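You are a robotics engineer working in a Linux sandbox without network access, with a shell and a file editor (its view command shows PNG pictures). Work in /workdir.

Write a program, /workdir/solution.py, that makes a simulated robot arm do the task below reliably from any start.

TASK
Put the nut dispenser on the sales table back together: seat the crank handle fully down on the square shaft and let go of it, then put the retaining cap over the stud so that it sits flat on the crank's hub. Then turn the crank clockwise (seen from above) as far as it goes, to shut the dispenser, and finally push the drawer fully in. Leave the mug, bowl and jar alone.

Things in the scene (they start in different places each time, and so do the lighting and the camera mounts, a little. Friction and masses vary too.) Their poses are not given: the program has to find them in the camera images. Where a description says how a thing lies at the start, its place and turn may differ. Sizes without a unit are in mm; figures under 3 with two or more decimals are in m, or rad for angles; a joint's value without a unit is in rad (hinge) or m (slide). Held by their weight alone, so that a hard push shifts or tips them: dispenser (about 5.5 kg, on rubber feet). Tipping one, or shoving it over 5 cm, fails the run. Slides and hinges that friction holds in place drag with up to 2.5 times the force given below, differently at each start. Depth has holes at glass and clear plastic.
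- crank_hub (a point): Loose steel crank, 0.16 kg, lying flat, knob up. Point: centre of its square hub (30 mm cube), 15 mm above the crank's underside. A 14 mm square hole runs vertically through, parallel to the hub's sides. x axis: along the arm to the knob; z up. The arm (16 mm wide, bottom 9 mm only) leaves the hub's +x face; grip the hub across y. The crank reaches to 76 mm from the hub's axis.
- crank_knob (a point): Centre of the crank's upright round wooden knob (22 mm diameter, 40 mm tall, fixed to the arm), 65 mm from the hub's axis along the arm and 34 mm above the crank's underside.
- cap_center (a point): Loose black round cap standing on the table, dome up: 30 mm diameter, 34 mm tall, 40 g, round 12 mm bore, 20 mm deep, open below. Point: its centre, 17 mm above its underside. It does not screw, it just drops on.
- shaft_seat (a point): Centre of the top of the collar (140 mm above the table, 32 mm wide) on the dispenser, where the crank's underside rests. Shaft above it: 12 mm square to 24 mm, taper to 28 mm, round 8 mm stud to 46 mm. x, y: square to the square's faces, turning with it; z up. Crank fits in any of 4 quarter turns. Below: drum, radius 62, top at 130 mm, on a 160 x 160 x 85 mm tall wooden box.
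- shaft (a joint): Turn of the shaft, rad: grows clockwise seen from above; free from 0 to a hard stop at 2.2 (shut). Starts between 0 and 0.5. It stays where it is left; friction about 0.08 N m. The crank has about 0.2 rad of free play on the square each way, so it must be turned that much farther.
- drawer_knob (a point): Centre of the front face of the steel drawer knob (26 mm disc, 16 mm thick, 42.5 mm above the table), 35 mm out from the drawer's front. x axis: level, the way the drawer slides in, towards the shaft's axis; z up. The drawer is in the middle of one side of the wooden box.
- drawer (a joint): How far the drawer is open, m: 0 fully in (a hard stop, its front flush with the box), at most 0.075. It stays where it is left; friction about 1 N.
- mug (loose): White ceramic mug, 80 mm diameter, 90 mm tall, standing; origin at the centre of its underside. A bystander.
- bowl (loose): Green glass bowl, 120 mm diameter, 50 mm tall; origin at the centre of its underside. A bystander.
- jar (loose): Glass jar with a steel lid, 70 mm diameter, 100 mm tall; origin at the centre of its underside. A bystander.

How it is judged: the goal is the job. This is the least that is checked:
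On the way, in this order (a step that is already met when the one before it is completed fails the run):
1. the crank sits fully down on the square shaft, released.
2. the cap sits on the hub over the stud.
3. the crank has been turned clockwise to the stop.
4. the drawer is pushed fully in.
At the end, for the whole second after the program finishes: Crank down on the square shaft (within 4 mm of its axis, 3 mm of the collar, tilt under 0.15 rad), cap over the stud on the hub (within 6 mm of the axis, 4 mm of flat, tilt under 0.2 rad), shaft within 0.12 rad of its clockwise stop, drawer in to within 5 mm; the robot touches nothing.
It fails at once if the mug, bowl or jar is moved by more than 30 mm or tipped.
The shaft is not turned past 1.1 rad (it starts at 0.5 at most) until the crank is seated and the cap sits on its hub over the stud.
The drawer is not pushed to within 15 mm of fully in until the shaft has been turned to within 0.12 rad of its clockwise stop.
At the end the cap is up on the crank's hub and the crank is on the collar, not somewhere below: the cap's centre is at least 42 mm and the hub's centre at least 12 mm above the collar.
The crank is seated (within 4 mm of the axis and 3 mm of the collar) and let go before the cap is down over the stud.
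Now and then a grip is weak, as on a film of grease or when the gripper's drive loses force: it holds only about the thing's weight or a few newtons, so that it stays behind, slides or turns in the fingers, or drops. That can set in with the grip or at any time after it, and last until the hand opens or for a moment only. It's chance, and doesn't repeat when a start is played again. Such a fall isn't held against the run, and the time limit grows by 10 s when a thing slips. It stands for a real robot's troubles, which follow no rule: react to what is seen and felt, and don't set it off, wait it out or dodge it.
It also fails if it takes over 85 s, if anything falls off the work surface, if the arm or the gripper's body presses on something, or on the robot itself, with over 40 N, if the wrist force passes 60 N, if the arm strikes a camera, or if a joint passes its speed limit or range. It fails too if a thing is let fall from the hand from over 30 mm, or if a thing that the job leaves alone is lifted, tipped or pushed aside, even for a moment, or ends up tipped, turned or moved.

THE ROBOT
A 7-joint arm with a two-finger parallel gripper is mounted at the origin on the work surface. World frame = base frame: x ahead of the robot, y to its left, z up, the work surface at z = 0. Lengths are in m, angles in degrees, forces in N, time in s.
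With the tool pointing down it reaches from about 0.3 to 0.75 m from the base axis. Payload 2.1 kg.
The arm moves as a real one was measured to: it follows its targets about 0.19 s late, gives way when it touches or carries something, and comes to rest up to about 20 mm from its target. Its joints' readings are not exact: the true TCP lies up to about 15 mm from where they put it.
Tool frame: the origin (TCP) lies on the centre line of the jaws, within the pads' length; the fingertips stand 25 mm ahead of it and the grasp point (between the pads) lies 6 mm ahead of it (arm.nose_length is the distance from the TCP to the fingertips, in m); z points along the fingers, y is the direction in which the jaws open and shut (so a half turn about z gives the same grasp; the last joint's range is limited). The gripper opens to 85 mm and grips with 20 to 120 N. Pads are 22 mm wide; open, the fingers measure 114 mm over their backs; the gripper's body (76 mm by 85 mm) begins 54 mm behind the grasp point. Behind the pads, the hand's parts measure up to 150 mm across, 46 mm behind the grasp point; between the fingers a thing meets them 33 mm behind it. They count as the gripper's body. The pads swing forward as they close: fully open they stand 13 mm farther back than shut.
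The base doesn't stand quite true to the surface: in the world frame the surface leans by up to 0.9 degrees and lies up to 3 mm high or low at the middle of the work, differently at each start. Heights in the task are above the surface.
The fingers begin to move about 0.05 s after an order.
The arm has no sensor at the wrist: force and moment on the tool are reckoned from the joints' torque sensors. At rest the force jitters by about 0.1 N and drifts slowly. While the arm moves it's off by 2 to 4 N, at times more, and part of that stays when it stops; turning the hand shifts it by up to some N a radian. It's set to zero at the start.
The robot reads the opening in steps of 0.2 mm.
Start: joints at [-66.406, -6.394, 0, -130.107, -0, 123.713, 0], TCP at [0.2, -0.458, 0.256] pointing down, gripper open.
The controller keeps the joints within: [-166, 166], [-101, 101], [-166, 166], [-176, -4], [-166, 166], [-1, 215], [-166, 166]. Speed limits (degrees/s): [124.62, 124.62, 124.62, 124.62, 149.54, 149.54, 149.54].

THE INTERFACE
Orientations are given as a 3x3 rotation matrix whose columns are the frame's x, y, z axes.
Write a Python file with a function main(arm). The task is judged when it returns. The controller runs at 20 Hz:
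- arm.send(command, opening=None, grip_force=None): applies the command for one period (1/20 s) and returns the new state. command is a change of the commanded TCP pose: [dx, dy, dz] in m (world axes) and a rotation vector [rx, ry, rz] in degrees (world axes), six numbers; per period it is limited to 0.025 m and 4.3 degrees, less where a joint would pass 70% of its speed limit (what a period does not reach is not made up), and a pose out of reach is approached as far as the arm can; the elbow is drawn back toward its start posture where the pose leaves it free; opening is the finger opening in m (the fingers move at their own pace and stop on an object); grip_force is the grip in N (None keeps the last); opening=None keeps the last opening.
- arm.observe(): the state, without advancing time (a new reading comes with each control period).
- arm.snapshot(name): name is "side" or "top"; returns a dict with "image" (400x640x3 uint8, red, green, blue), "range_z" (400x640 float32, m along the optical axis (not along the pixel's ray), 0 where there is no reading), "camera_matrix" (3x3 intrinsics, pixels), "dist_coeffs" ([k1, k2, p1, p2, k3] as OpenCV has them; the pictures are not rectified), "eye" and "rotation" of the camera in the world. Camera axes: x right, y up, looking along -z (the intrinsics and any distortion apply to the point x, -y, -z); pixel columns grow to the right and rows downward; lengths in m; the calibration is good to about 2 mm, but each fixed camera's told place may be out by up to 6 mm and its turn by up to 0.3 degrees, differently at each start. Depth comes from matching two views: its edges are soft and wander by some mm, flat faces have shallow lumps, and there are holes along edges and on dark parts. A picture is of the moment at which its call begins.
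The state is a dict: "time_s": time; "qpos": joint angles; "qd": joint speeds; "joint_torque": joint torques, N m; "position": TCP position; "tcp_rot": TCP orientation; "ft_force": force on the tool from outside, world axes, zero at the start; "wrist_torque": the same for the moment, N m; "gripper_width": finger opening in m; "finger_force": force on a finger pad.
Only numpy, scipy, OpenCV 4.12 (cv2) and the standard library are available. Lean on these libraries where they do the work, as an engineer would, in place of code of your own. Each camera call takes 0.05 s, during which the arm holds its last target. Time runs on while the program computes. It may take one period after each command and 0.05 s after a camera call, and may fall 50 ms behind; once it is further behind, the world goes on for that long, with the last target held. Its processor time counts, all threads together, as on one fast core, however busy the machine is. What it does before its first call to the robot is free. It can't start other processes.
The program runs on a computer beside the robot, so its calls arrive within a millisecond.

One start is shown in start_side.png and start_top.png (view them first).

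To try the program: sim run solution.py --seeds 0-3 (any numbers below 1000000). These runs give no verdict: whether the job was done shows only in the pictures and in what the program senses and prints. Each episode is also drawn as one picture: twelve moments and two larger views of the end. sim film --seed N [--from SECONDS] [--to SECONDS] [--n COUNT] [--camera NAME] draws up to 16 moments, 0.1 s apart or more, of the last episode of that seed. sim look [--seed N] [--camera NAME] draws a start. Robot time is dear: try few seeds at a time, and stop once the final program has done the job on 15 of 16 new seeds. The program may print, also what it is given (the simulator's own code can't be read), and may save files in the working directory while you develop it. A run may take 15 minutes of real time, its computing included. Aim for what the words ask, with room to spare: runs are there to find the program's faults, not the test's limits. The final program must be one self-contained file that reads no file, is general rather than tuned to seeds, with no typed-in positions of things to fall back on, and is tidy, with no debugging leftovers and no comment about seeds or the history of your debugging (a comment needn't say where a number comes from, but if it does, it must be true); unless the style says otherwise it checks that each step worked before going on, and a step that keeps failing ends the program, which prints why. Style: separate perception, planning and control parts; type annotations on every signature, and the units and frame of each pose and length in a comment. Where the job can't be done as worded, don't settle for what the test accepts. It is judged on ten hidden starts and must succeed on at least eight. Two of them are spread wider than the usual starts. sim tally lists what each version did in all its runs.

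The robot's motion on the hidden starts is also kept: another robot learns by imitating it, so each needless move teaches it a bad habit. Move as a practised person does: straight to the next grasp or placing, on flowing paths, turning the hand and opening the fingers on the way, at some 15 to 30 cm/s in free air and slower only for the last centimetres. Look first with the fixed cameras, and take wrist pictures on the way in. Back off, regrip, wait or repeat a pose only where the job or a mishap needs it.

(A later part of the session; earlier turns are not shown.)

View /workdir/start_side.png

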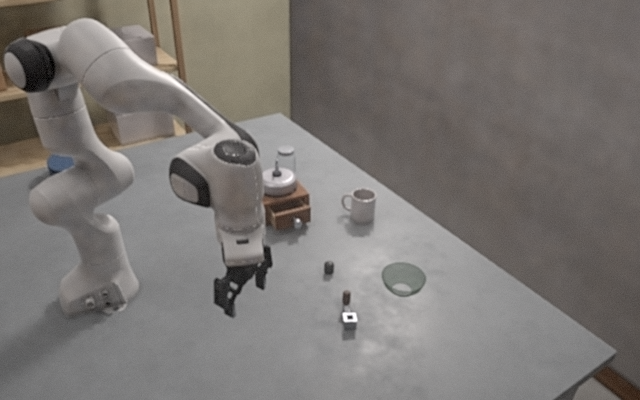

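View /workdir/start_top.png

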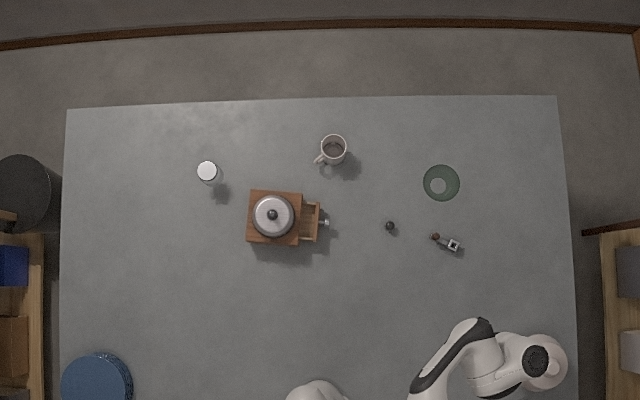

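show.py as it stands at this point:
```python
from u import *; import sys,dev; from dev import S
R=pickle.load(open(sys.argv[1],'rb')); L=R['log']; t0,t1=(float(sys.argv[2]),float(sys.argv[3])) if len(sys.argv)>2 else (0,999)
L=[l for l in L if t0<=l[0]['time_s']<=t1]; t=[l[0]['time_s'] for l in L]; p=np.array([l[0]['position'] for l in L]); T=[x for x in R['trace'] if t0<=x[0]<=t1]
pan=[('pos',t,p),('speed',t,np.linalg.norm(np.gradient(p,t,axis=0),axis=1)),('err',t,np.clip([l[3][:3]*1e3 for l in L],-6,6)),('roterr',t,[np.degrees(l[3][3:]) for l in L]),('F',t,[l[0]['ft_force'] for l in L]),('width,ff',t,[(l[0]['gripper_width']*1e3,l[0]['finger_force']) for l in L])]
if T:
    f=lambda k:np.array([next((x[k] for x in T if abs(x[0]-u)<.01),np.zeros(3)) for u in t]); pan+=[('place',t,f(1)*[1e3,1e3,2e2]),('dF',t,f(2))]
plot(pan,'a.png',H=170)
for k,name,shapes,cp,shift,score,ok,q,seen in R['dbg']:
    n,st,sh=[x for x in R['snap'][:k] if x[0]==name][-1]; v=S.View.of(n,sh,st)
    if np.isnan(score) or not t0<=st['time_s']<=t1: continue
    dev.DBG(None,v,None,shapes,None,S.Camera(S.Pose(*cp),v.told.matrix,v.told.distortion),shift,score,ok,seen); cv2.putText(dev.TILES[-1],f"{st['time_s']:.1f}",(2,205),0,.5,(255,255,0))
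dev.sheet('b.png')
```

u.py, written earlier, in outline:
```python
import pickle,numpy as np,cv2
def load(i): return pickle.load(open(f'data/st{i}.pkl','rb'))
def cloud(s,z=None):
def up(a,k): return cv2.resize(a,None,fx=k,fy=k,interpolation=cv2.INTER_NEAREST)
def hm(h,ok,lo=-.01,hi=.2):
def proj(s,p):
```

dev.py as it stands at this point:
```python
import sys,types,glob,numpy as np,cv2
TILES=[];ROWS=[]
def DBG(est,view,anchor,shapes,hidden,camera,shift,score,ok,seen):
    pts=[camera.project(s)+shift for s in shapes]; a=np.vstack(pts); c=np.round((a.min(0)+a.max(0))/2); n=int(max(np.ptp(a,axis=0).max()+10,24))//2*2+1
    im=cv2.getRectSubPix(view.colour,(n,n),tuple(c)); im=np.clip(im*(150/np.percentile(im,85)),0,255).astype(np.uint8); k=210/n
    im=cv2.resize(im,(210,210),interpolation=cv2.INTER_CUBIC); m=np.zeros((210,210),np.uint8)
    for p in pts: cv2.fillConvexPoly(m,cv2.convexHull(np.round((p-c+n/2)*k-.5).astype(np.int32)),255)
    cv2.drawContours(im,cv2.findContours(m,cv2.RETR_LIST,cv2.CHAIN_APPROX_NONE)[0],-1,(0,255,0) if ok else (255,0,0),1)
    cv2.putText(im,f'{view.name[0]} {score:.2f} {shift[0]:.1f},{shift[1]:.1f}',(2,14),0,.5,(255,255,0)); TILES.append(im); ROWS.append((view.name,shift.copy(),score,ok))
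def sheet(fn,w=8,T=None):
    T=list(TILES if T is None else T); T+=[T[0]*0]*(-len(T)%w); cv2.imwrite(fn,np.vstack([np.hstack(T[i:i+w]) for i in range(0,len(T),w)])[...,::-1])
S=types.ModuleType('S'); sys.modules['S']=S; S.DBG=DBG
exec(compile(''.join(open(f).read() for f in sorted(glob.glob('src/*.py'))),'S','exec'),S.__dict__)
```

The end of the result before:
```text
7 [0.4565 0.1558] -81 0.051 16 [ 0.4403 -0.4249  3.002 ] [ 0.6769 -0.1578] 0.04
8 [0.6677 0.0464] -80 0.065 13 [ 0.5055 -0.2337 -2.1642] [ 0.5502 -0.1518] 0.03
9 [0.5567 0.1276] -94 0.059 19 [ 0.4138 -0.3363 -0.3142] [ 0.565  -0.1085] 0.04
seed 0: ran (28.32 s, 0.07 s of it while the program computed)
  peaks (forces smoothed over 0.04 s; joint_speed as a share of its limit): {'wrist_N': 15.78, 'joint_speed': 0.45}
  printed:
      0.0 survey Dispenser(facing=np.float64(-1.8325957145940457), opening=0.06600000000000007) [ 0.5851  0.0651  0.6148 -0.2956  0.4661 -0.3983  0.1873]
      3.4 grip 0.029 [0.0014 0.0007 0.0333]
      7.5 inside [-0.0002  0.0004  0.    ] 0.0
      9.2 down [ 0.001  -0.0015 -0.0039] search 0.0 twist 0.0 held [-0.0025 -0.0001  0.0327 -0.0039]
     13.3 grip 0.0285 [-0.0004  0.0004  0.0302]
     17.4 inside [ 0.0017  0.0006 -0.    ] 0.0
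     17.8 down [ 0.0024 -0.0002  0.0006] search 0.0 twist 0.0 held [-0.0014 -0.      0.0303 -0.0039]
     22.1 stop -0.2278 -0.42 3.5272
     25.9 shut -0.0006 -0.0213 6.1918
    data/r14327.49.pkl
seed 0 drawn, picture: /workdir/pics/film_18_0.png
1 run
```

```bash
cd /workdir; python3 show.py data/r14327.49.pkl
```

View /workdir/pics/film_18_0.png

View /workdir/a.png

View /workdir/b.png

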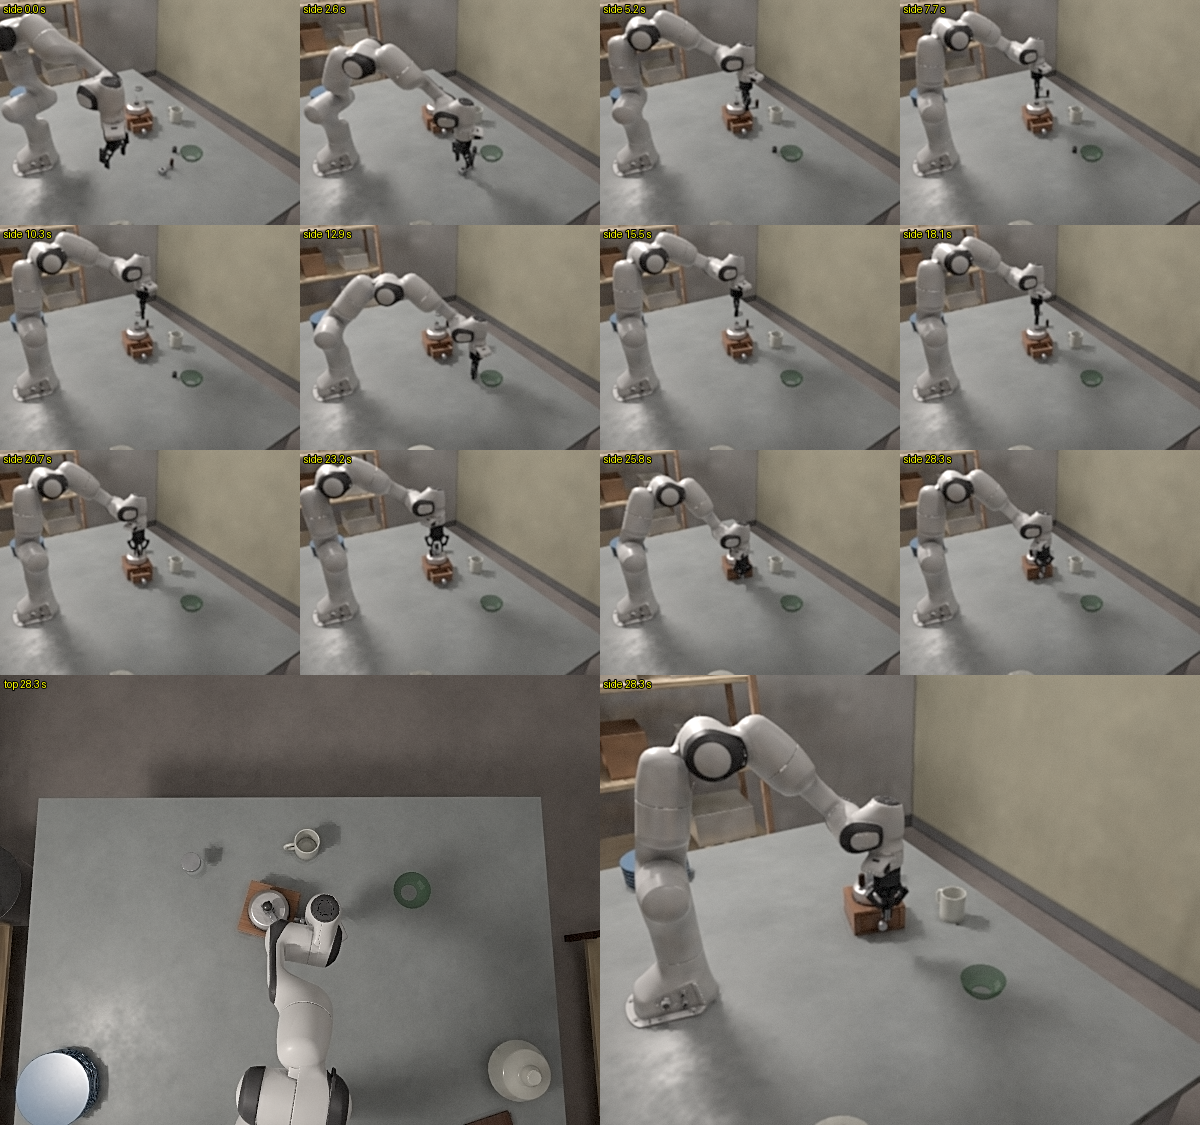

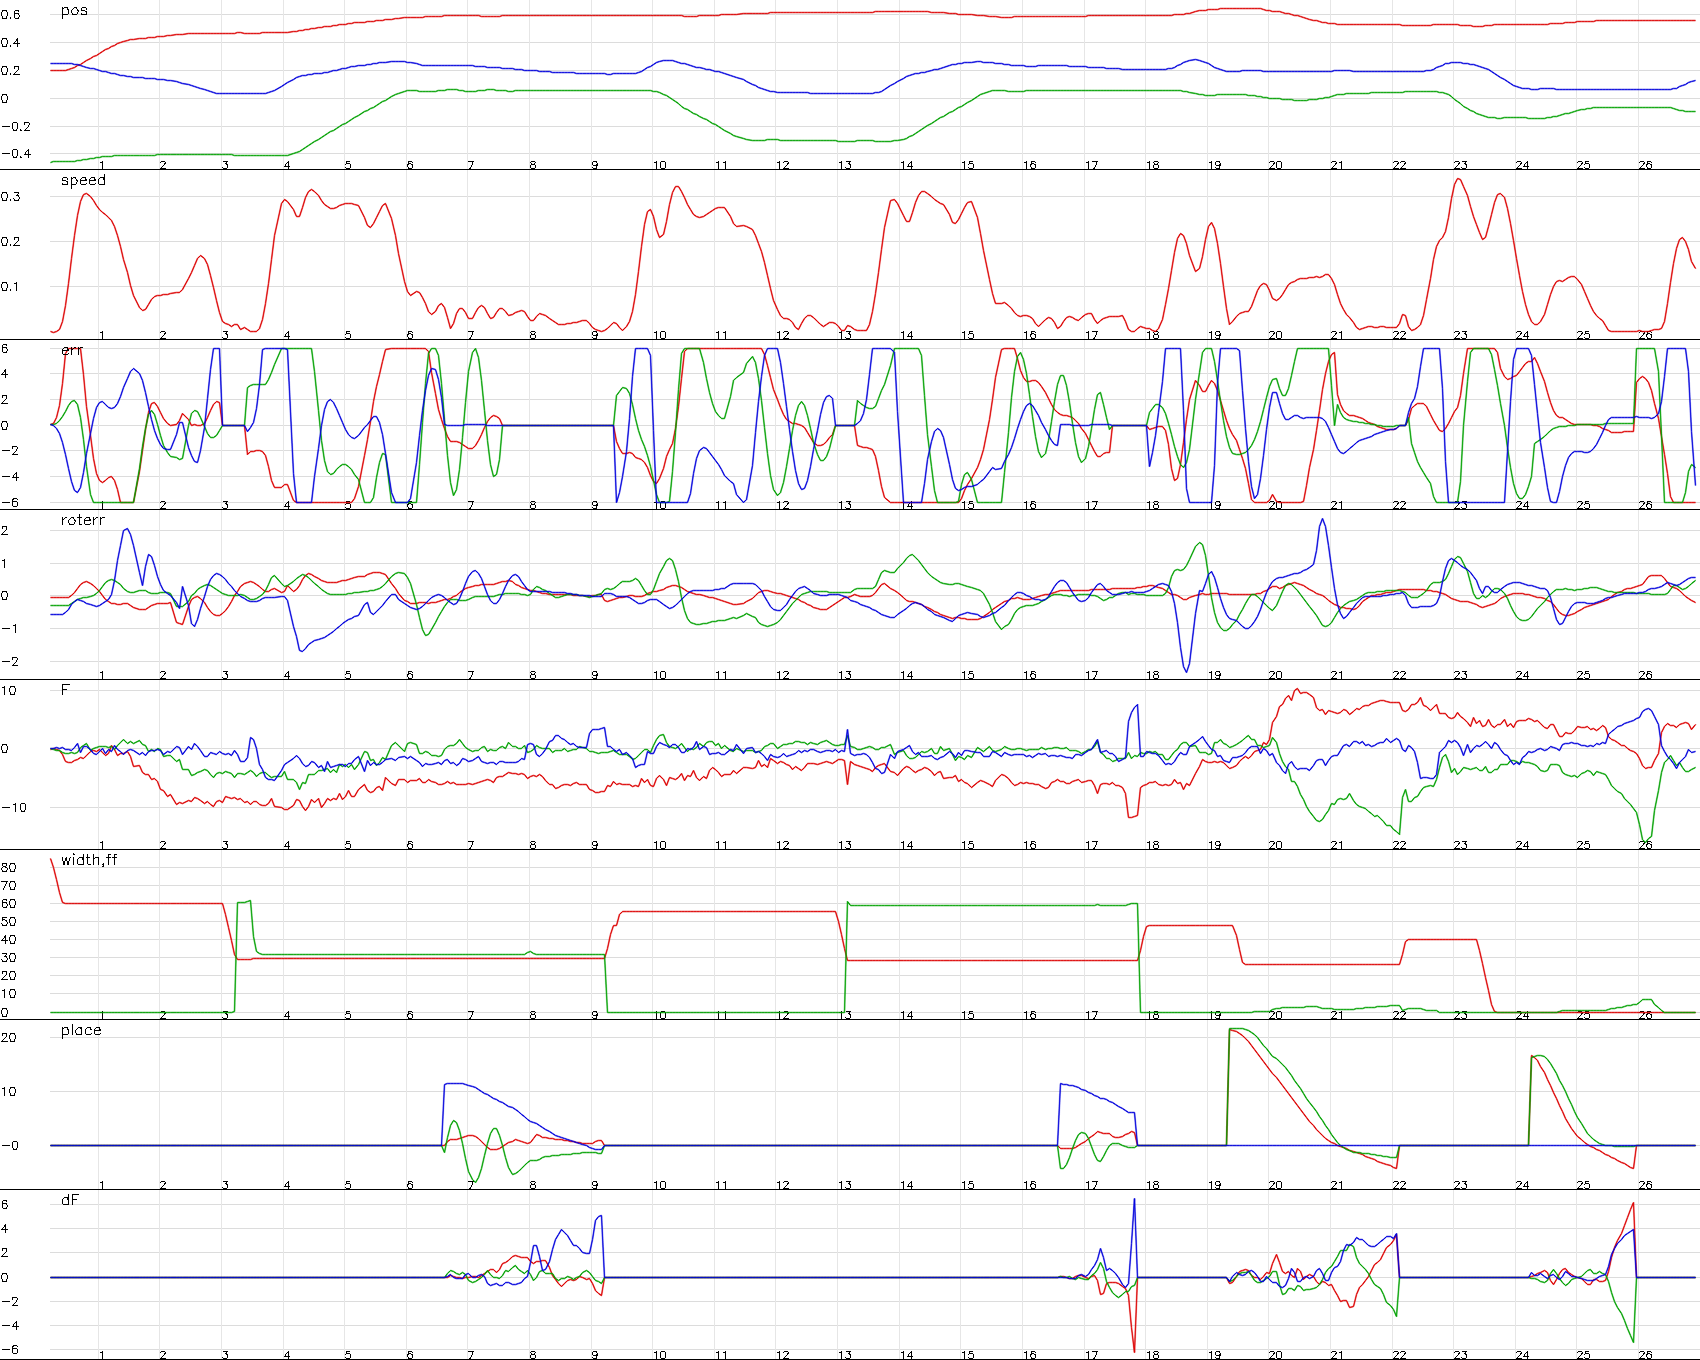

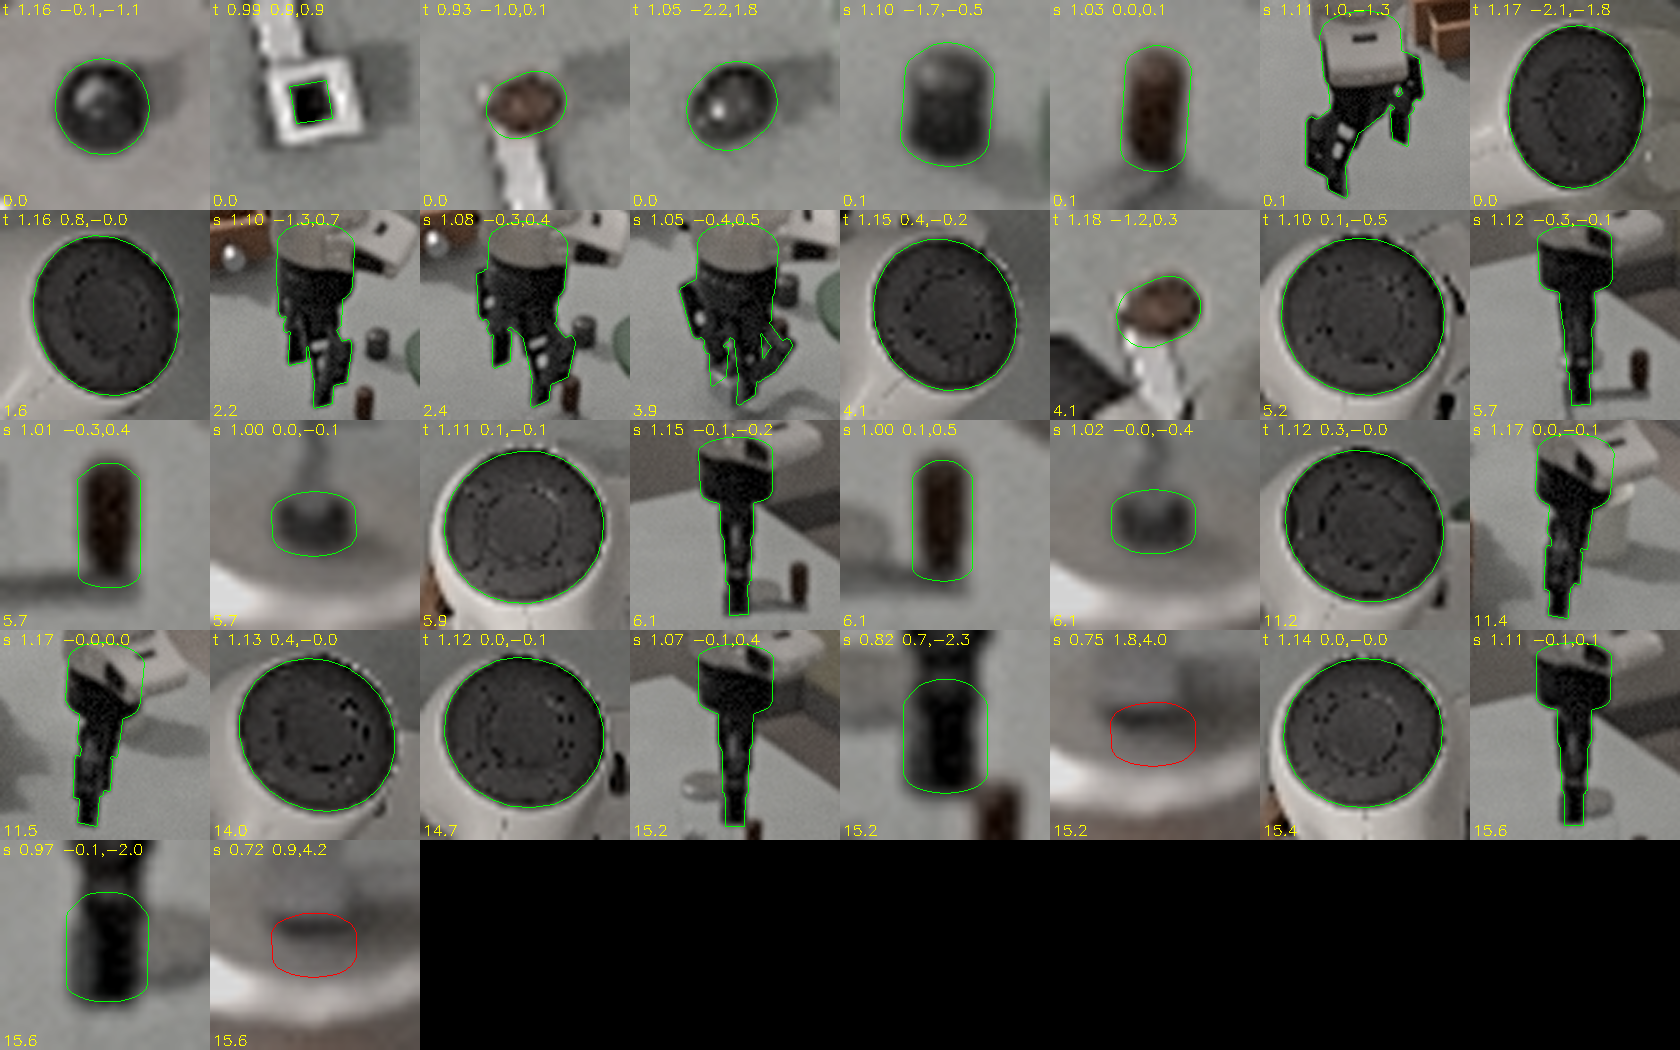

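```bash
cd /workdir; python3 show.py data/r14327.49.pkl 18.8 22.8; cat > t6.py <<'E'
from u import *; from dev import S; from scipy.optimize import least_squares
R=pickle.load(open('data/r14327.49.pkl','rb'))
ims=[]
for n,st,s in R['snap'][-3:]:
    u=proj(s,[.585,.065,.17])[0]; ims.append(cv2.resize(cv2.getRectSubPix(s['image'],(80,80),tuple(u)),None,fx=7,fy=7,interpolation=cv2.INTER_CUBIC))
cv2.imwrite('b.png',np.hstack(ims)[...,::-1])
L=R['log']; t=np.array([l[0]['time_s'] for l in L]); p=np.array([l[0]['position'] for l in L]); aim=np.array([l[1][:3] for l in L]); tr=np.array([l[2] for l in L]); e=np.array([l[3][:3] for l in L]); b=np.array([l[4][:3] for l in L])
mis=tr-np.vstack([p[:1],p[:-1]]); import scipy.ndimage as nd; mis=nd.median_filter(mis,(5,1))
y=np.array([aim[0]]*2); c=[]
for a,m,ei,bi in zip(aim,mis,e,b):
    rush=np.linalg.norm(y[0]-y[1])/.012; c.append(a-m+bi+.7*ei/(1+rush**2)); y[0]+=.345*(a-m-y[0]); y[1]+=.345*(y[0]-y[1])
c=np.array(c)
def sim(par,ax,segs=((4.4,7.4),(10.2,12.9),(14.2,17.2))):
    m,b,f,d,o=par; out=[]
    for t0,t1 in segs:
        dt=.005; T=np.arange(t0,t1,dt); u=np.interp(T-d,t-.025,c[:,ax])+o; x=np.interp(t0,t,p[:,ax]); v=np.interp(t0,t,np.gradient(p[:,ax],t)); X=[]
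        for ui in u:
            v0=v+dt*(ui-x)/m; v0=np.sign(v0)*max(abs(v0)-dt*f/m,0); v=v0/(1+dt*b/m); x+=v*dt; X.append(x)
        k=(t>t0+1)&(t<t1); out+=list(np.interp(t[k],T,X)-p[k,ax])
    return np.array(out)*1e3
for ax in range(3):
    r=least_squares(lambda q:sim(q,ax),[.015,.15,.003,.04,0.0001],x_scale=[.01,.1,.003,.02,.002],diff_step=1e-2); print(r.x,r.fun.std())
E
python3 t6.py
```

View /workdir/a.png

View /workdir/b.png

```text
[0.0012 0.0003 0.0076 0.1158 0.0005] 2.351639305828215
[0.0051 0.0619 0.0005 0.1499 0.0002] 1.448034070131681
[ 0.0045  0.0673  0.0029  0.1625 -0.0036] 2.026558074337151
Traceback (most recent call last):
  File "/workdir/show.py", line 12, in <module>
    dev.sheet('b.png')
    ~~~~~~~~~^^^^^^^^^
  File "/workdir/dev.py", line 11, in sheet
    T=list(TILES if T is None else T); T+=[T[0]*0]*(-len(T)%w); cv2.imwrite(fn,np.vstack([np.hstack(T[i:i+w]) for i in range(0,len(T),w)])[...,::-1])
                                           ~^^^
IndexError: list index out of range
```

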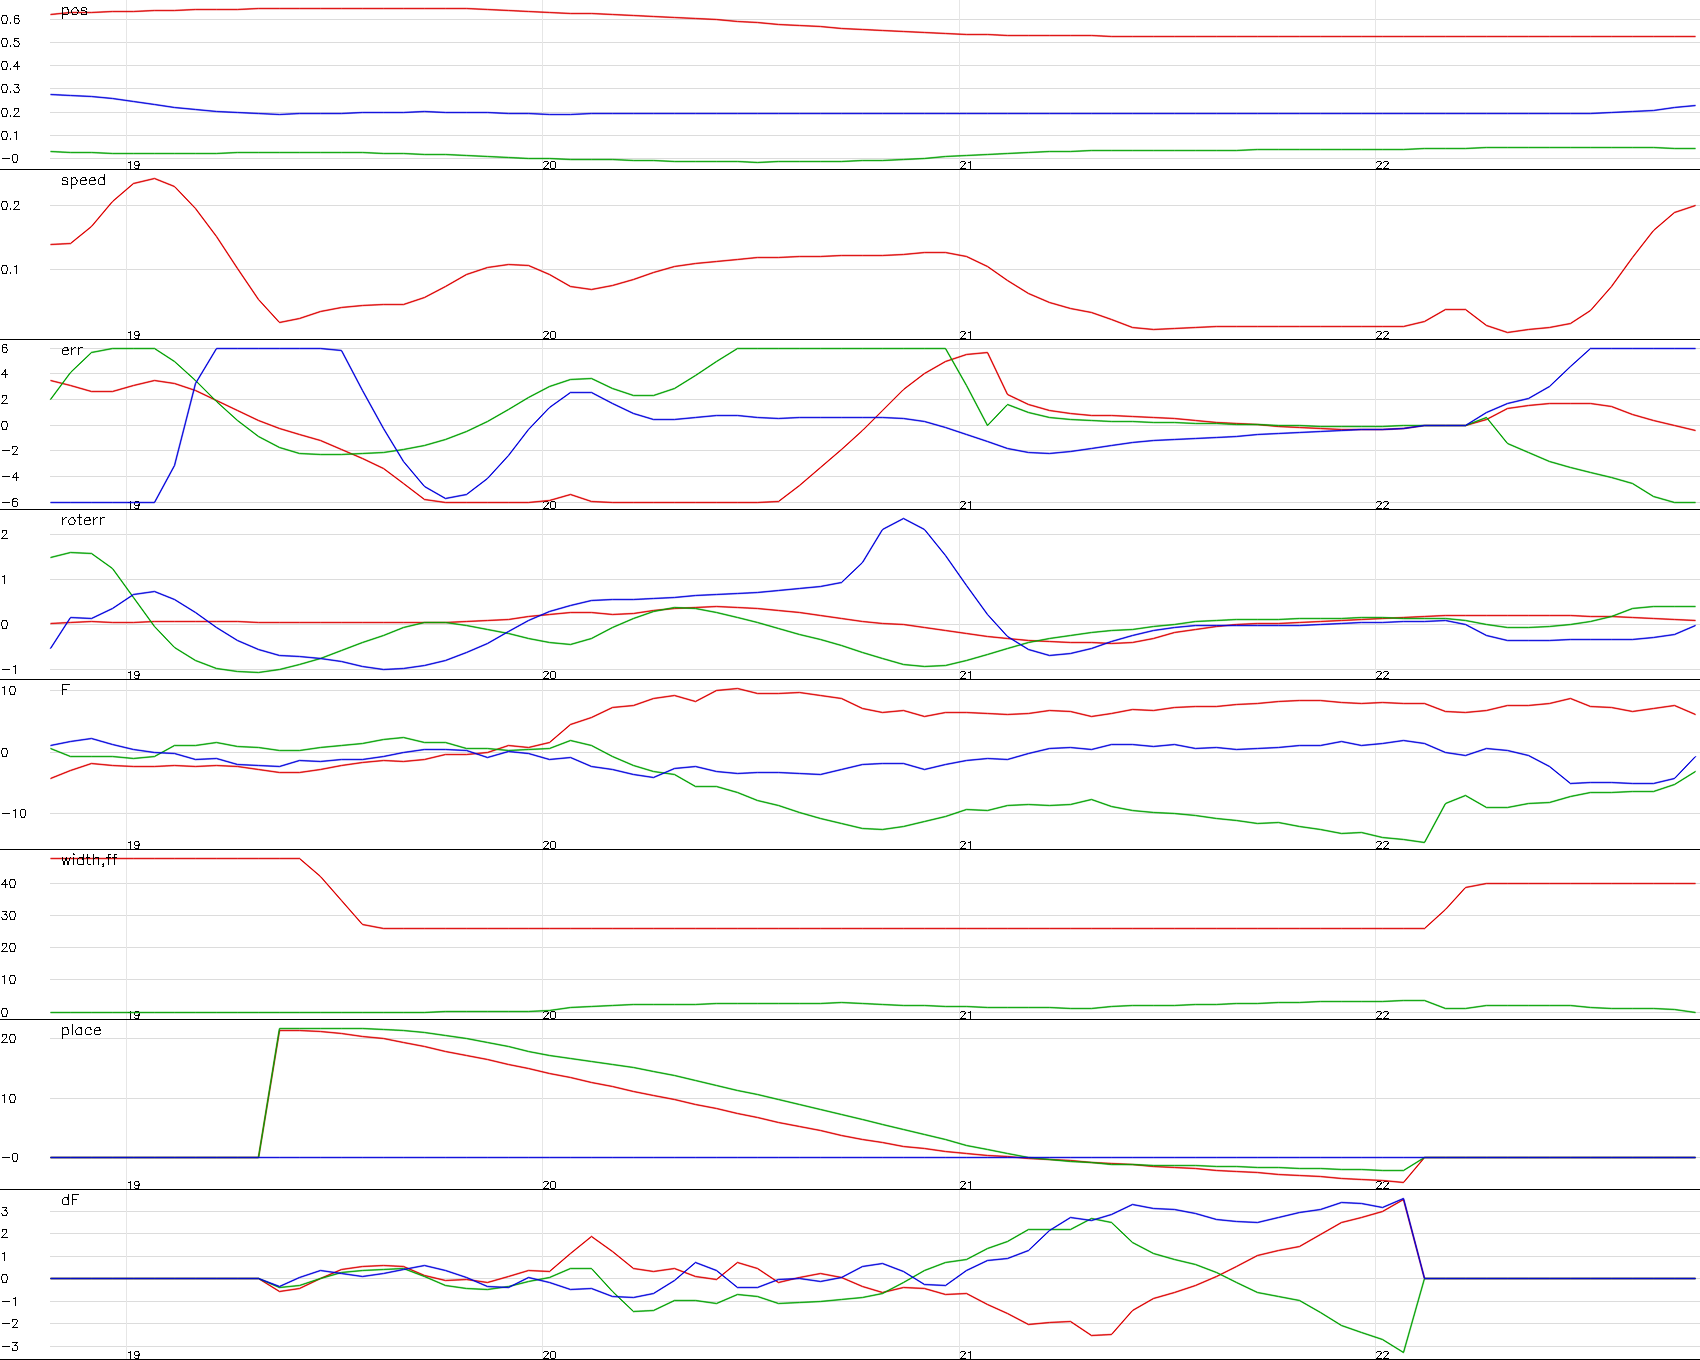

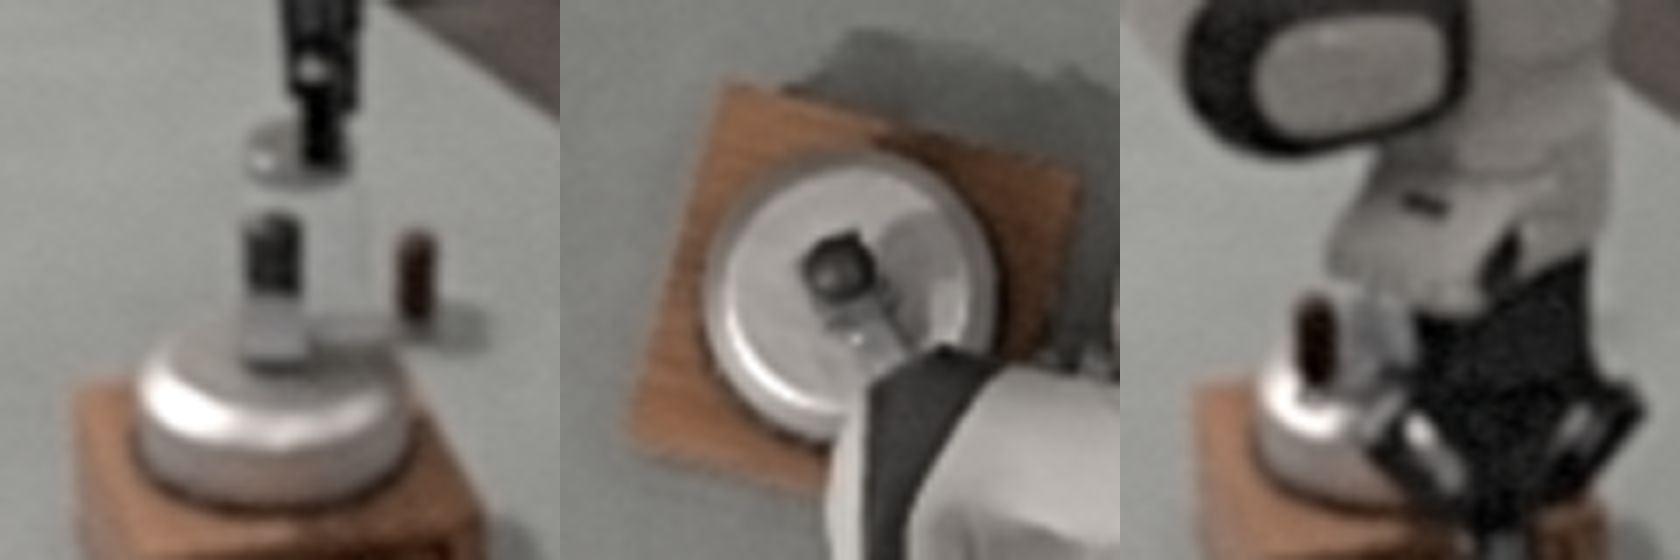

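```bash
cd /workdir; cat >> t6.py <<'E'
log,sn=pickle.load(open('data/ex1.pkl','rb'))
t1=np.array([l[2]['time_s'] for l in log]); c1=np.array([l[0] for l in log]); p1=np.array([l[2]['position'] for l in log])
def prep(t,c,p):
    T=np.arange(t[0],t[-1],.05); k=np.searchsorted(t,T+1e-3)-1; return T,c[k],np.array([np.interp(T,t,p[:,a]) for a in range(3)]).T
from scipy.optimize import nnls
for nm,(T,C,P),segs in (('ex1',prep(t1,c1,p1),[(0.8,38)]),('run',prep(t,c,p),[(.8,2.9),(4,7.4),(10,12.9),(14,17.2),(22.8,24.4)])):
  k=np.array([i for i in range(14,len(T)) if any(a<T[i]<b for a,b in segs)]); V=np.gradient(P,.05,axis=0)
  for ax in range(3):
    A=np.c_[np.array([C[k-j,ax]-C[k-3,ax] for j in (0,1,2,4,5,6,8,10,13)]).T,np.tanh(V[k,ax]/.005),np.ones(len(k))]; y=P[k,ax]-C[k-3,ax]
    w=np.linalg.solve(A.T@A+np.diag([2e-4]*9+[0,0]),A.T@y); print(nm,ax,np.round(np.insert(w[:9],3,1-w[:9].sum()),2),w[9:],(A@w-y).std())
E
python3 t6.py
```

```text
[0.0012 0.0003 0.0076 0.1158 0.0005] 2.351639305828215
[0.0051 0.0619 0.0005 0.1499 0.0002] 1.448034070131681
[ 0.0045  0.0673  0.0029  0.1625 -0.0036] 2.026558074337151
ex1 0 [ 0.17  0.03 -0.02  0.42  0.05  0.1   0.14  0.14  0.05 -0.09] [-0.001  -0.0005] 0.002830326917090934
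ex1 1 [-0.25 -0.1  -0.04  1.32  0.04  0.06  0.06 -0.02 -0.12  0.04] [-0.0021  0.0005] 0.0022427928093946676
ex1 2 [-0.15 -0.07 -0.04  0.97  0.06  0.12  0.14  0.06 -0.08 -0.01] [-0.0027 -0.0018] 0.002044868705345979
run 0 [ 0.33  0.12  0.04  0.22  0.08  0.07  0.01 -0.05  0.06  0.11] [-0.0047  0.0021] 0.007257110820191557
run 1 [-0.1   0.04  0.11  0.31  0.28  0.24  0.25  0.06 -0.19  0.  ] [0.0005 0.    ] 0.0038773315292120743
run 2 [-0.1   0.01  0.16  0.32  0.21  0.18  0.16  0.14 -0.02 -0.07] [-0.0014 -0.003 ] 0.002192718324109326
```

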